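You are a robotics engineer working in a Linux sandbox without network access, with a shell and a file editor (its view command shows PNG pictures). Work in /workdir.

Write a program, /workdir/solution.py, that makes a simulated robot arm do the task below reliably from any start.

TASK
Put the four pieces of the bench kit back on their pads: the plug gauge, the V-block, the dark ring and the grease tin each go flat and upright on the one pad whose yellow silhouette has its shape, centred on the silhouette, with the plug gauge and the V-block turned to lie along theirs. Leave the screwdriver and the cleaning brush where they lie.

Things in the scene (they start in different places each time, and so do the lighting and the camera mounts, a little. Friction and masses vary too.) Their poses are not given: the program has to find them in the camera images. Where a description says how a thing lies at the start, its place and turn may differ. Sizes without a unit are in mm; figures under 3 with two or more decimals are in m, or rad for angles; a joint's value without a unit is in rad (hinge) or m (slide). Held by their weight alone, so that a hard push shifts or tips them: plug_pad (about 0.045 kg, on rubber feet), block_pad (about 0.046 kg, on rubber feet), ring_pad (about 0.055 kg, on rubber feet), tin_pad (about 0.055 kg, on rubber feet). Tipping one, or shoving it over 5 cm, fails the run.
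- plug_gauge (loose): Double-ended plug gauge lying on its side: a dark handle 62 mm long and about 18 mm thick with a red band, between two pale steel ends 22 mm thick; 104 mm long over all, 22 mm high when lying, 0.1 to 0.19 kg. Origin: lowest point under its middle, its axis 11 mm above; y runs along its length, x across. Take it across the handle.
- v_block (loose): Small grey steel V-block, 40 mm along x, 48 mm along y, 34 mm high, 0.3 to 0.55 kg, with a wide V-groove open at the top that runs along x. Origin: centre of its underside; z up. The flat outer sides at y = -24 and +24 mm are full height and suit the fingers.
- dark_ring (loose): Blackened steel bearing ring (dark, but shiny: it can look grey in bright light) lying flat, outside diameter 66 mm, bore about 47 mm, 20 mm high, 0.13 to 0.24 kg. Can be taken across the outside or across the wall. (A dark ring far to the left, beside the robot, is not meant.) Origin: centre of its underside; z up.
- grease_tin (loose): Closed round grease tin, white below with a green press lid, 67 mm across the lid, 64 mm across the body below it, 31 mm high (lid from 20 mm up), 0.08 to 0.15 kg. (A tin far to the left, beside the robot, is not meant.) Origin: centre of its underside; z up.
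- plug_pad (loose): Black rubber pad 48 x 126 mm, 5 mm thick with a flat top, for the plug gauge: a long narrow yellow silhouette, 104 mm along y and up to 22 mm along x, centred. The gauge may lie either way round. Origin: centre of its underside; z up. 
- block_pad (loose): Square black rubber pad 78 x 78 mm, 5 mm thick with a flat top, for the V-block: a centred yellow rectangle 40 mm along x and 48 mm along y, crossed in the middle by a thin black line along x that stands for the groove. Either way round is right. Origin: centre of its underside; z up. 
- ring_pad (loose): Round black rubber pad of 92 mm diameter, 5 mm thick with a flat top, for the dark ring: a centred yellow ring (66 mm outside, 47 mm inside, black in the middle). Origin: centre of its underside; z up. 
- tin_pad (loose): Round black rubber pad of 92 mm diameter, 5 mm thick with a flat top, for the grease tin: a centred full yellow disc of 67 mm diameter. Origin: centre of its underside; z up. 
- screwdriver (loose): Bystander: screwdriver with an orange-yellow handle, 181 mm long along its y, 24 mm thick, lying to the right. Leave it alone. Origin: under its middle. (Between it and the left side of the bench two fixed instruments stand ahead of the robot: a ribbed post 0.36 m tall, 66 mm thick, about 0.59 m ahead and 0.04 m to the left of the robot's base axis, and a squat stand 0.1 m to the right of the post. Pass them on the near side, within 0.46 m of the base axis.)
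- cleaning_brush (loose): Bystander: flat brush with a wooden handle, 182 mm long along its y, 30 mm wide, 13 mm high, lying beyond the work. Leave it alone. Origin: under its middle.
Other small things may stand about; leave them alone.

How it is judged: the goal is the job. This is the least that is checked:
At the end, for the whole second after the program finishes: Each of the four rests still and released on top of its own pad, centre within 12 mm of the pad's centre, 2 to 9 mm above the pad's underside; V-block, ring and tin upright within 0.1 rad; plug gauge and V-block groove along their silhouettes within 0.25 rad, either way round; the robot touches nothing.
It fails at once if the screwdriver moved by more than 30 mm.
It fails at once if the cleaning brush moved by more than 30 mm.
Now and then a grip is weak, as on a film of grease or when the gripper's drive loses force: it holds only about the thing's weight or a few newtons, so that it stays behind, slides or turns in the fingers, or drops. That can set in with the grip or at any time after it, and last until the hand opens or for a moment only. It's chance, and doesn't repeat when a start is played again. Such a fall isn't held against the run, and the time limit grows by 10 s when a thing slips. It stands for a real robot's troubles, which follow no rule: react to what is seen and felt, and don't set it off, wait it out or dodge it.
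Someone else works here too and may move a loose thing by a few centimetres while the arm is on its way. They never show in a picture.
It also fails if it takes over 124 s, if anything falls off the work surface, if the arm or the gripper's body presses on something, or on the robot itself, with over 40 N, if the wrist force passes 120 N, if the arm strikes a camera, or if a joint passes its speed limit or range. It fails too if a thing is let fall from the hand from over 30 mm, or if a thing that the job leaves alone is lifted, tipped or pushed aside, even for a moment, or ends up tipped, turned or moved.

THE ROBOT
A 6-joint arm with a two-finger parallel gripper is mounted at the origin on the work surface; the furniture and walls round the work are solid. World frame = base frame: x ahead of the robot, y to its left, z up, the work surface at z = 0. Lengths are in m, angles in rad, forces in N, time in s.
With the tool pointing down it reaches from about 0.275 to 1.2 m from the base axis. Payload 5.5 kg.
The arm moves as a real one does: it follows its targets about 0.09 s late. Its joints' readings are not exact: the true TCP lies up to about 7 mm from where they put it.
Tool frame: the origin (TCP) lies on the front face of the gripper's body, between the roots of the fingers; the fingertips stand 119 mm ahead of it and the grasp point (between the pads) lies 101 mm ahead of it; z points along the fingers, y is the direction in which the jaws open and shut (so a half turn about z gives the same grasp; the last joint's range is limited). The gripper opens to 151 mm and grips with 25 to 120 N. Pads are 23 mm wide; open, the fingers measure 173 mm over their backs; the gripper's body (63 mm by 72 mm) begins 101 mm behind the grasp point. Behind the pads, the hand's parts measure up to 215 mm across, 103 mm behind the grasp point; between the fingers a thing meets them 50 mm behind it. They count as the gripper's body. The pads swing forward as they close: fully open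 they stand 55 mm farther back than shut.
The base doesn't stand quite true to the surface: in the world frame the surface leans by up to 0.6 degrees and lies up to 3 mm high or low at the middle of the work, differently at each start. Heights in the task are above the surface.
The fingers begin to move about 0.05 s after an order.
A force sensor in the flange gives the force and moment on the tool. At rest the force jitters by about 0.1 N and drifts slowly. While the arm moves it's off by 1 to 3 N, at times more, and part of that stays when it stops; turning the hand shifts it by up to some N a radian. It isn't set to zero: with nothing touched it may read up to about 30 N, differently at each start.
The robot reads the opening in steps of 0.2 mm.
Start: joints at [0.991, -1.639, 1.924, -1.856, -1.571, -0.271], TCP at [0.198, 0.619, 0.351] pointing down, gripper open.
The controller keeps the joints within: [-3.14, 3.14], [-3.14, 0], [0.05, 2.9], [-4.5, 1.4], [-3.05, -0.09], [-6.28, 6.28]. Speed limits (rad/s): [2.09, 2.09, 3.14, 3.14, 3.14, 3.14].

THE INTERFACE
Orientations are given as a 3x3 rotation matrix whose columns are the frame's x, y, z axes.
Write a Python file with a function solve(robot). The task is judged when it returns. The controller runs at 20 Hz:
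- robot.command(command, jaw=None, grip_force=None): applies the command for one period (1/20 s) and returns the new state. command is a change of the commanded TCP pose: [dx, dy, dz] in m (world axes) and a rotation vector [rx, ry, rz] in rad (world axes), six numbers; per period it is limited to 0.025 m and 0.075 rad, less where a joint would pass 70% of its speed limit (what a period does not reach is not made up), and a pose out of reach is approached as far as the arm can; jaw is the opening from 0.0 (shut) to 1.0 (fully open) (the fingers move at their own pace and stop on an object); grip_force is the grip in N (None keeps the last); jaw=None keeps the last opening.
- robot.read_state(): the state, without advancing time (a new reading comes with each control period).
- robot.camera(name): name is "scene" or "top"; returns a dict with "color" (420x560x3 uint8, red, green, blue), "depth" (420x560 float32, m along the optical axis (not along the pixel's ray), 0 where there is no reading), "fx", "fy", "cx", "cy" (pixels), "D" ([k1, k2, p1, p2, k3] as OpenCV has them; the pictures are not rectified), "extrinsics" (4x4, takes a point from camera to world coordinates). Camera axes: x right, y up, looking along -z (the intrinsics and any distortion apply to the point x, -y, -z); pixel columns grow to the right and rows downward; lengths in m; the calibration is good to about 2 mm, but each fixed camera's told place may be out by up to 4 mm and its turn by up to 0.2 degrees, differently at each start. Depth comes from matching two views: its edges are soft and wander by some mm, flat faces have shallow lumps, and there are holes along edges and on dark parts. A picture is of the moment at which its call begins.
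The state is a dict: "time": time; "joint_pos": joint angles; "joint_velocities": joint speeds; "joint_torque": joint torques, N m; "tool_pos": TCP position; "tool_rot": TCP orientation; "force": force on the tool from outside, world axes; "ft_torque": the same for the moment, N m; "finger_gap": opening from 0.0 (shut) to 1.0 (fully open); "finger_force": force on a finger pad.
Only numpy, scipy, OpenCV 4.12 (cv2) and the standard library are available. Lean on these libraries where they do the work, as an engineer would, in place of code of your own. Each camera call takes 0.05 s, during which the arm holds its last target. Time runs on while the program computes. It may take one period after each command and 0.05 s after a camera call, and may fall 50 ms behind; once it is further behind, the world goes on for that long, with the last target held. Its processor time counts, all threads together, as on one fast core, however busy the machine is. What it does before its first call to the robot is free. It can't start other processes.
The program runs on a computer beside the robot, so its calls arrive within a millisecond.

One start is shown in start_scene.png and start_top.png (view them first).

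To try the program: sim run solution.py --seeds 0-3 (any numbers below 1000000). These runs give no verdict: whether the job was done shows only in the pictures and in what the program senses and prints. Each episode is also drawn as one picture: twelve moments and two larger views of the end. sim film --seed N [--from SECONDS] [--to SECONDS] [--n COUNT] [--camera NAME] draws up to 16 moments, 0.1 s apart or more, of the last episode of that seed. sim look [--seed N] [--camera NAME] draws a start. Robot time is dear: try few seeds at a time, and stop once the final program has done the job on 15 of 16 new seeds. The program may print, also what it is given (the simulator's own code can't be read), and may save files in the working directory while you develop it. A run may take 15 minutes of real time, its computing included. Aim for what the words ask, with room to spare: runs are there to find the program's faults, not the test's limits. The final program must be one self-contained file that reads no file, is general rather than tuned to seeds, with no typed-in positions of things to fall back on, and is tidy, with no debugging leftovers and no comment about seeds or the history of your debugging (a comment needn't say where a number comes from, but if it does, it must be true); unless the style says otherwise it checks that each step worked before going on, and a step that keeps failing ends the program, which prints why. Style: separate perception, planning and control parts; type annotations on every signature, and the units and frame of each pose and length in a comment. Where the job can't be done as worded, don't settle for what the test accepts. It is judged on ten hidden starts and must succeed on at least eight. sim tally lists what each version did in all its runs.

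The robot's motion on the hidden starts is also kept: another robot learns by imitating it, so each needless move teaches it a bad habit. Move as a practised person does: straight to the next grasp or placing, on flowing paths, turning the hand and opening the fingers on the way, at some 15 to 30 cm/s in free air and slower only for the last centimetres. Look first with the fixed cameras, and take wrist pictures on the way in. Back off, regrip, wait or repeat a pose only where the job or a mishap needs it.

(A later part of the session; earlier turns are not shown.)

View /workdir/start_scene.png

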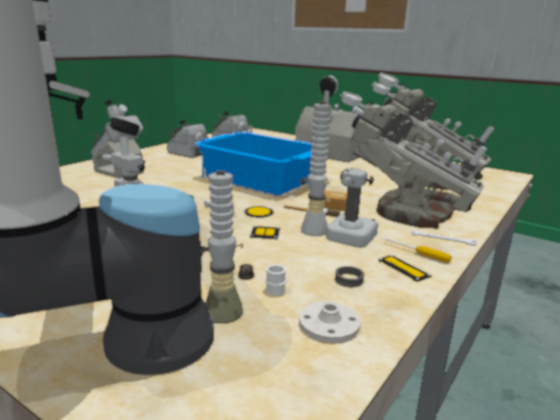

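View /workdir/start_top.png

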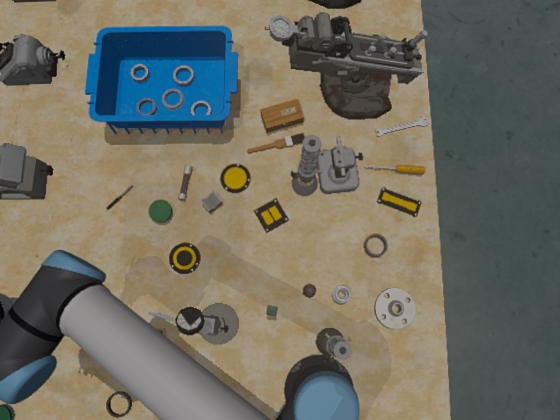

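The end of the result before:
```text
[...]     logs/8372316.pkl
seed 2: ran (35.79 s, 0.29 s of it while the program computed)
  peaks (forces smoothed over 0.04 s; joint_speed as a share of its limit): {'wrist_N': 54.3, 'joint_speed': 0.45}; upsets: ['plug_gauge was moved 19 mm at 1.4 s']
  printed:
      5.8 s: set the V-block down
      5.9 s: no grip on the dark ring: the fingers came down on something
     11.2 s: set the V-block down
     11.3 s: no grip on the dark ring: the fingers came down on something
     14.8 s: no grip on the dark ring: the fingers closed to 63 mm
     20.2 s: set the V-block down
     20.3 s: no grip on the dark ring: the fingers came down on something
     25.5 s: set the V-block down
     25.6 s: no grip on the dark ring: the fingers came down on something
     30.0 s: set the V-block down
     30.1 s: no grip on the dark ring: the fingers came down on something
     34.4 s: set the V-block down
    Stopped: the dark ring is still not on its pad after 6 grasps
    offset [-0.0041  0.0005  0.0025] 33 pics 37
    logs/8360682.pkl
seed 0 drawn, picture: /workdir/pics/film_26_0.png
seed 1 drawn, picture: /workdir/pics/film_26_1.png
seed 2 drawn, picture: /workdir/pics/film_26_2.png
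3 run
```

```bash
cd /workdir; cat > tr.py <<'E'
import pickle,sys,numpy as np
np.set_printoptions(precision=1,suppress=True,linewidth=170)
log=pickle.load(open(sys.argv[1],'rb'))[0];f0=log[0][0]['force'];t0=log[0][0]['ft_torque']
for s,c,p,o,g in log:
    if float(sys.argv[2])<=s['time']<=float(sys.argv[3]):
        print('%.2f'%s['time'],p[:3]*1000,'lead',(c-s['tool_pos'])*1000,'F',s['force']-f0,'M',(s['ft_torque']-t0)*100,'gap %.1f ff %.1f'%(s['finger_gap']*151,s['finger_force']),int(g))
E
python3 tr.py logs/8360682.pkl 1.9 3.8;python3 tr.py logs/8360682.pkl 4.9 6.4; python3 tr.py logs/8360682.pkl 14.0 15; wc -l solution.py; ls -la logs
```

View /workdir/pics/film_26_1.png

```text
1.94 [352.5 375.3  18.4] lead [ 0.2  0.2 -3.1] F [-1.5 -2.  -0.6] M [  7.3 -43.9   4. ] gap 100.0 ff 0.0 0
1.99 [352.5 375.3  16.7] lead [ 0.1  0.1 -2.9] F [-1.1 -1.8 -0.6] M [  7.7 -45.    4.5] gap 100.0 ff 0.0 0
2.04 [352.5 375.3  14.9] lead [ 0.1  0.1 -2.8] F [-0.6 -2.6 -0.1] M [  8.6 -44.4   4.4] gap 100.0 ff 0.0 0
2.09 [352.5 375.3  13.2] lead [ 0.   0.  -2.8] F [-0.8 -2.6 -0.3] M [  8.1 -44.4   4.1] gap 100.0 ff 0.0 0
2.14 [352.5 375.3  11.4] lead [ 0.   0.  -2.8] F [-1.  -2.6 -0.1] M [  9.3 -44.2   3.9] gap 100.0 ff 0.0 0
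2.19 [352.5 375.3   9.7] lead [ 0.   0.  -2.9] F [-1.1 -2.1  0.4] M [  7.4 -44.3   4.2] gap 100.0 ff 0.0 0
2.24 [352.5 375.3   7.9] lead [ 0.   0.  -2.9] F [-1.7 -1.8  0.2] M [  7.9 -43.8   4.2] gap 100.0 ff 0.0 0
2.29 [352.5 375.3   6.2] lead [-0.  -0.  -2.9] F [-0.6 -1.9 -0.1] M [  6.9 -44.3   3.1] gap 100.0 ff 0.0 0
2.34 [352.5 375.3   4.4] lead [ 0.   0.  -2.3] F [-1.  -2.2  0. ] M [  8.1 -45.    3.8] gap 100.0 ff 0.0 0
2.39 [352.5 375.3   3.3] lead [ 0.1  0.  -0.8] F [-0.9 -2.4 -0.6] M [  7.7 -44.2   4.9] gap 100.0 ff 0.0 1
2.44 [352.5 375.3   3.3] lead [ 0.1  0.1 -0.1] F [-1.  -2.6 -0.7] M [  9.4 -44.6   4.6] gap 93.7 ff 0.0 1
2.49 [352.5 375.3   3.3] lead [0.1 0.  0. ] F [-0.7 -2.3 -0.7] M [  9.7 -45.8   4.8] gap 85.8 ff 0.0 1
2.54 [352.5 375.3   3.3] lead [0. 0. 0.] F [-0.6 -2.3 -0.7] M [  9.9 -44.8   4.6] gap 77.8 ff 0.0 1
2.59 [352.5 375.3   3.3] lead [0. 0. 0.] F [-0.6 -2.3 -0.6] M [  8.8 -44.9   4.4] gap 69.6 ff 0.0 1
2.64 [352.5 375.3   3.3] lead [0. 0. 0.] F [-0.6 -2.4 -0.6] M [  9.2 -45.    4.9] gap 61.6 ff 0.0 1
2.69 [352.5 375.3   3.3] lead [0. 0. 0.] F [-0.6 -2.3 -0.4] M [  8.8 -44.3   5.1] gap 53.6 ff 0.0 1
2.74 [352.5 375.3   3.3] lead [-0.2 -0.1 -0.2] F [-6.3 -7.  21.7] M [-156.5  178.7    6.3] gap 46.9 ff 42.7 1
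2.79 [352.5 375.3   3.3] lead [-0.4 -0.2  0.6] F [ 0.9 -1.3  1.7] M [ 36.9 -87.7   4.1] gap 46.6 ff 48.5 1
2.84 [352.5 375.3   4.4] lead [-0.  -0.   0.5] F [-1.1 -2.3 -4.9] M [  6.3 -35.    4.7] gap 46.6 ff 47.7 1
2.89 [352.5 375.3   4.4] lead [0.2 0.1 1.5] F [-1.1 -1.9 -5.4] M [ 10.2 -42.1   4.1] gap 46.6 ff 47.7 1
2.94 [352.5 375.3   5.7] lead [0.3 0.2 4.5] F [-0.8 -2.  -6.7] M [  9.9 -46.2   3.6] gap 46.6 ff 47.7 1
2.99 [352.5 375.3   9.4] lead [0.5 0.3 8.5] F [-0.1 -2.8 -7.1] M [ 10.1 -42.4   4.5] gap 46.6 ff 47.7 1
3.04 [352.5 375.3  15.7] lead [ 0.6  0.3 12.7] F [-0.5 -3.1 -6.8] M [  8.3 -42.1   3.8] gap 46.6 ff 47.7 1
3.09 [352.5 375.3  24.4] lead [ 0.6  0.3 15.3] F [-0.7 -2.  -6.5] M [  9.7 -39.7   4.1] gap 46.6 ff 47.7 1
3.14 [352.5 375.3  34. ] lead [ 0.6 -0.4 13.9] F [-0.8 -2.6 -4.3] M [ 17.6 -37.1   5.2] gap 46.6 ff 47.7 1
3.19 [352.6 374.7  41.2] lead [ 1.2 -7.4 14. ] F [-1.7  1.2 -4.8] M [ 96.2 -35.7   2.8] gap 46.6 ff 47.7 1
3.29 [353.6 367.1  49.9] lead [  2.  -15.9   7.1] F [-0.8  4.2 -5.3] M [158.  -30.9   4. ] gap 46.6 ff 47.7 1
3.34 [355.6 351.4  56.1] lead [  2.7 -20.8   5.6] F [ 0.1  0.7 -2.8] M [ 74.6 -26.7   4.8] gap 46.6 ff 47.6 1
3.39 [357.4 337.9  58.7] lead [  2.9 -22.2   3.6] F [-0.9 -1.4 -2.3] M [ 31.  -39.1   4.8] gap 46.6 ff 47.6 1
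3.44 [359.3 324.1  60.2] lead [  2.9 -22.7   1.9] F [-1.5 -0.9 -2.6] M [ 16.3 -42.7   3.7] gap 46.6 ff 47.6 1
3.49 [361.1 310.2  61. ] lead [  2.9 -22.7   0.9] F [-1.7 -1.7 -3.4] M [ 11.7 -41.3   4.5] gap 46.6 ff 47.6 1
3.54 [362.9 296.3  61.3] lead [  3.  -22.7   0.2] F [ 1.1 -0.9 -3.8] M [  9.4 -41.4   3.2] gap 46.6 ff 47.6 1
3.59 [364.8 282.5  61.3] lead [  3.  -22.7   0. ] F [-0.2 -2.4 -3.7] M [  9.5 -39.7   4.4] gap 46.6 ff 47.6 1
3.64 [366.6 268.6  61.3] lead [  3.  -22.7  -0. ] F [-1.3 -3.3 -3.2] M [  8.3 -41.4   4. ] gap 46.6 ff 47.6 1
3.69 [368.4 254.7  61.3] lead [  3.1 -22.7   0. ] F [-1.  -2.7 -3.4] M [  9.2 -40.1   4.6] gap 46.6 ff 47.6 1
3.74 [370.3 240.8  61.3] lead [  3.1 -22.7   0. ] F [-1.  -2.7 -4.2] M [  7.7 -40.    3.1] gap 46.6 ff 47.6 1
3.79 [372.1 226.9  61.3] lead [  3.1 -22.7   0. ] F [-1.5 -1.7 -3.9] M [  8.5 -39.5   3.7] gap 46.6 ff 47.6 1
4.94 [414.3 -92.1  58.3] lead [  2.8 -22.1  -3.6] F [-0.  -2.8 -3.9] M [ -4.9 -35.2   2.4] gap 46.6 ff 47.6 1
4.99 [ 416.  -105.2   55.6] lead [  2.4 -19.2  -5.4] F [-1.2 -4.  -5.7] M [-31.5 -39.1   2.6] gap 46.6 ff 47.6 1
5.04 [ 417.4 -115.6   51.8] lead [  1.7 -14.3  -7.3] F [-2.  -5.  -3.6] M [-57.1 -42.8   2.1] gap 46.6 ff 47.6 1
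5.09 [ 418.3 -122.6   46.8] lead [ 1.  -8.3 -8.9] F [ 0.6 -6.3 -5.1] M [-72.4 -44.3   3. ] gap 46.6 ff 47.6 1
5.14 [ 418.7 -125.6   40.9] lead [  0.3  -3.  -10.9] F [-0.6 -6.  -3. ] M [-65.2 -42.2   2.6] gap 46.6 ff 47.6 1
5.19 [ 418.8 -125.8   33.5] lead [  0.   -0.6 -12. ] F [ 0.1 -3.7 -4.1] M [-30.  -38.7   1.9] gap 46.6 ff 47.6 1
5.24 [ 418.8 -125.8   25.9] lead [  0.   -0.  -10.2] F [-0.3 -2.5 -5.1] M [-11.8 -38.    2. ] gap 46.6 ff 47.6 1
5.29 [ 418.8 -125.8   20.4] lead [ 0.2 -0.1 -7.5] F [-0.7 -1.4 -6.4] M [  0.9 -31.5   2.3] gap 46.6 ff 47.6 1
5.34 [ 418.8 -125.8   16.6] lead [ 0.3 -0.2 -5.2] F [-0.6 -2.3 -5.3] M [  0.6 -34.2   1.2] gap 46.6 ff 47.6 1
5.39 [ 418.8 -125.8   13.9] lead [ 0.4 -0.3 -3.5] F [-1.1 -1.4 -5.3] M [  2.8 -31.8   2. ] gap 46.6 ff 47.6 1
5.44 [ 418.8 -125.8   12. ] lead [ 0.4 -0.3 -2.3] F [-0.9 -1.7 -4.4] M [  2.4 -34.4   2.5] gap 46.6 ff 47.6 1
5.49 [ 418.8 -125.8   10.7] lead [ 0.4 -0.3 -1.6] F [-0.8 -2.1 -4.3] M [  3.1 -34.6   1.5] gap 46.6 ff 47.6 1
5.54 [ 418.8 -125.8    9.6] lead [ 0.3 -0.3 -1.4] F [-1.3 -2.1 -3.6] M [  4.5 -32.8   1.6] gap 46.6 ff 47.7 1
5.59 [ 418.8 -125.8    8.6] lead [ 0.1 -0.  -1.7] F [-17.4  11.1  43. ] M [463.8 583.7   1.6] gap 46.6 ff 52.9 1
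5.64 [ 418.8 -125.8    7.6] lead [-0.4  0.3  0.1] F [-21.5  14.8  56.1] M [612.8 763.2   4. ] gap 46.6 ff 54.2 1
5.69 [ 418.7 -125.7    9.4] lead [-0.4  0.3 -0.2] F [-7.8  4.2 19.7] M [221.5 245.7   0.3] gap 46.6 ff 50.2 0
5.74 [ 418.7 -125.7    9.4] lead [-0.2  0.1 -0.2] F [-0.4 -2.4  0.1] M [  4.9 -33.3   2.3] gap 53.1 ff 0.0 0
5.79 [ 418.7 -125.7    9.4] lead [-0.1  0.1 -0.1] F [-0.5 -2.2  0. ] M [  4.  -32.8   2.4] gap 61.1 ff 0.0 0
5.84 [ 418.7 -125.7    9.4] lead [-0.  -0.   1.2] F [-0.6 -2.4 -0.1] M [  3.9 -32.6   1.3] gap 69.1 ff 0.0 0
5.89 [ 418.7 -125.7   10.6] lead [ 0.1 -0.  -0.4] F [-0.5 -2.5  0.8] M [  6.4 -33.4   2. ] gap 73.8 ff 0.0 0
5.94 [ 418.7 -125.7    9.5] lead [-0.1  0.1 -0.5] F [-0.8 -2.2  0.1] M [  1.3 -36.7   2.1] gap 74.1 ff 0.0 0
5.99 [ 418.7 -125.7    9.5] lead [-0.   0.  -0.2] F [-0.7 -2.   0.1] M [  5.  -33.2   2.2] gap 80.3 ff 0.0 0
6.04 [ 418.7 -125.7    9.5] lead [ 0. -0. -0.] F [-0.5 -1.9  0.1] M [  3.8 -33.    0.6] gap 88.3 ff 0.0 0
6.09 [ 418.7 -125.7    9.5] lead [ 0.  -0.   1.2] F [-0.8 -1.9 -0.4] M [  2.8 -34.1   1.7] gap 96.2 ff 0.0 0
6.14 [ 418.7 -125.7   10.7] lead [ 0.1 -0.1  4.3] F [-0.7 -2.2 -1.4] M [  3.5 -32.9   2.4] gap 104.5 ff 0.0 0
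6.19 [ 418.7 -125.7   14.5] lead [ 0.2 -0.2  8.2] F [-0.8 -2.3 -2.1] M [  6.3 -31.    2.4] gap 112.4 ff 0.0 0
6.24 [ 418.7 -125.7   20.7] lead [ 0.3 -0.2 12.4] F [-0.5 -2.9 -3.1] M [  5.3 -32.3   3.1] gap 117.7 ff 0.0 0
6.29 [ 418.7 -125.7   29.5] lead [ 0.3 -0.2 16.6] F [ 0.3 -2.8 -3.3] M [  6.4 -32.    3.1] gap 117.9 ff 0.0 0
6.34 [ 418.7 -125.7   40.7] lead [ 0.1  0.2 26.9] F [-0.8 -1.  -6. ] M [  0.5 -34.2   1.7] gap 117.9 ff 0.0 0
14.04 [ 529.8 -187.    16.9] lead [ -0.1   0.1 -13.3] F [-2.3 -1.1 -1.4] M [-35.1 -91.6  15.4] gap 117.9 ff 0.0 0
14.09 [ 529.8 -187.    10.2] lead [ 0.1  0.  -9.5] F [-0.9 -1.3 -1.6] M [-27.7 -83.1  16.3] gap 117.9 ff 0.0 0
14.14 [ 529.8 -187.     5.6] lead [ 0.2 -0.  -6.6] F [-1.4 -0.8 -0.7] M [-27.5 -83.1  16.6] gap 117.9 ff 0.0 0
14.19 [ 529.8 -187.     2.3] lead [ 0.2 -0.1 -4.5] F [-2.7 -1.  -0.4] M [-26.1 -83.3  16.1] gap 117.9 ff 0.0 0
14.24 [ 529.8 -187.    -0.1] lead [ 0.2 -0.1 -3.3] F [-2.8 -0.8 -1.1] M [-26.5 -85.1  14.8] gap 117.9 ff 0.0 0
14.29 [ 529.8 -187.    -1.8] lead [ 0.2 -0.1 -1.9] F [-2.5 -0.4 -1.5] M [-27.9 -85.2  15.5] gap 117.9 ff 0.0 0
14.34 [ 529.8 -187.    -2.6] lead [ 0.2 -0.1 -0.6] F [-2.2 -0.2 -1.4] M [-26.7 -84.5  15.9] gap 117.9 ff 0.0 1
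14.39 [ 529.8 -187.    -2.6] lead [ 0.1 -0.1 -0. ] F [-2.3 -1.  -0.7] M [-27.1 -85.5  16.7] gap 111.7 ff 0.0 1
14.44 [ 529.8 -187.    -2.6] lead [ 0.1 -0.1  0.1] F [-2.2 -0.8 -0.2] M [-27.7 -85.2  16. ] gap 103.7 ff 0.0 1
14.49 [ 529.8 -187.    -2.6] lead [ 0.  -0.   0.1] F [-2.1 -0.8 -0.2] M [-28.1 -86.9  16.5] gap 95.7 ff 0.0 1
14.54 [ 529.8 -187.    -2.6] lead [ 0. -0.  0.] F [-2.6 -0.7 -0.4] M [-27.9 -85.4  15.9] gap 87.8 ff 0.0 1
14.59 [ 529.8 -187.    -2.6] lead [ 0. -0.  0.] F [-2.3 -0.6 -0.2] M [-26.9 -85.3  16.2] gap 79.5 ff 0.0 1
14.64 [ 529.8 -187.    -2.6] lead [-0. -0. -0.] F [-0.6  0.7  1. ] M [  -1.8 -135.2   16.1] gap 71.6 ff 0.4 1
14.69 [ 529.8 -187.    -2.6] lead [-0.  0. -0.] F [-7.3  2.2 23.4] M [66.1 81.8 11.2] gap 63.8 ff 18.1 1
14.74 [ 529.8 -187.    -2.6] lead [-0.4  0.3  0.6] F [-1.9 -0.8  4.2] M [-36.7 -91.3  13.9] gap 62.8 ff 36.4 1
14.79 [ 529.8 -187.    -1.4] lead [-0.1  0.1  0.4] F [-3.1 -0.7 -2.5] M [-21.5 -80.1  15.8] gap 62.8 ff 37.8 1
14.84 [ 529.8 -187.    -1.4] lead [ 0.  -0.   0.2] F [-2.7 -1.  -2.6] M [-24.2 -84.4  16.6] gap 62.8 ff 37.8 1
14.89 [ 529.8 -187.    -1.4] lead [ 0.1 -0.   0.1] F [-2.6 -0.7 -2.4] M [-25.9 -84.9  15.4] gap 62.8 ff 37.8 0
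14.94 [ 529.8 -187.    -1.4] lead [ 0.1 -0.1  0.1] F [-2.6 -1.  -0.5] M [-25.8 -85.9  16. ] gap 69.1 ff 0.0 0
14.99 [ 529.8 -187.    -1.4] lead [ 0. -0.  0.] F [-2.7 -0.9 -0.4] M [-25.7 -84.4  15.9] gap 77.0 ff 0.0 0
1168 solution.py
total 194312
drwxr-xr-x 2 agent agent     4096 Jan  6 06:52 .
drwxr-xr-x 5 agent agent     4096 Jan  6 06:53 ..
-rw-r--r-- 1 agent agent 67108864 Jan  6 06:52 8351360.pkl
-rw-r--r-- 1 agent agent 64747439 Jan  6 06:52 8360682.pkl
-rw-r--r-- 1 agent agent 67108864 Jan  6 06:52 8372316.pkl
```

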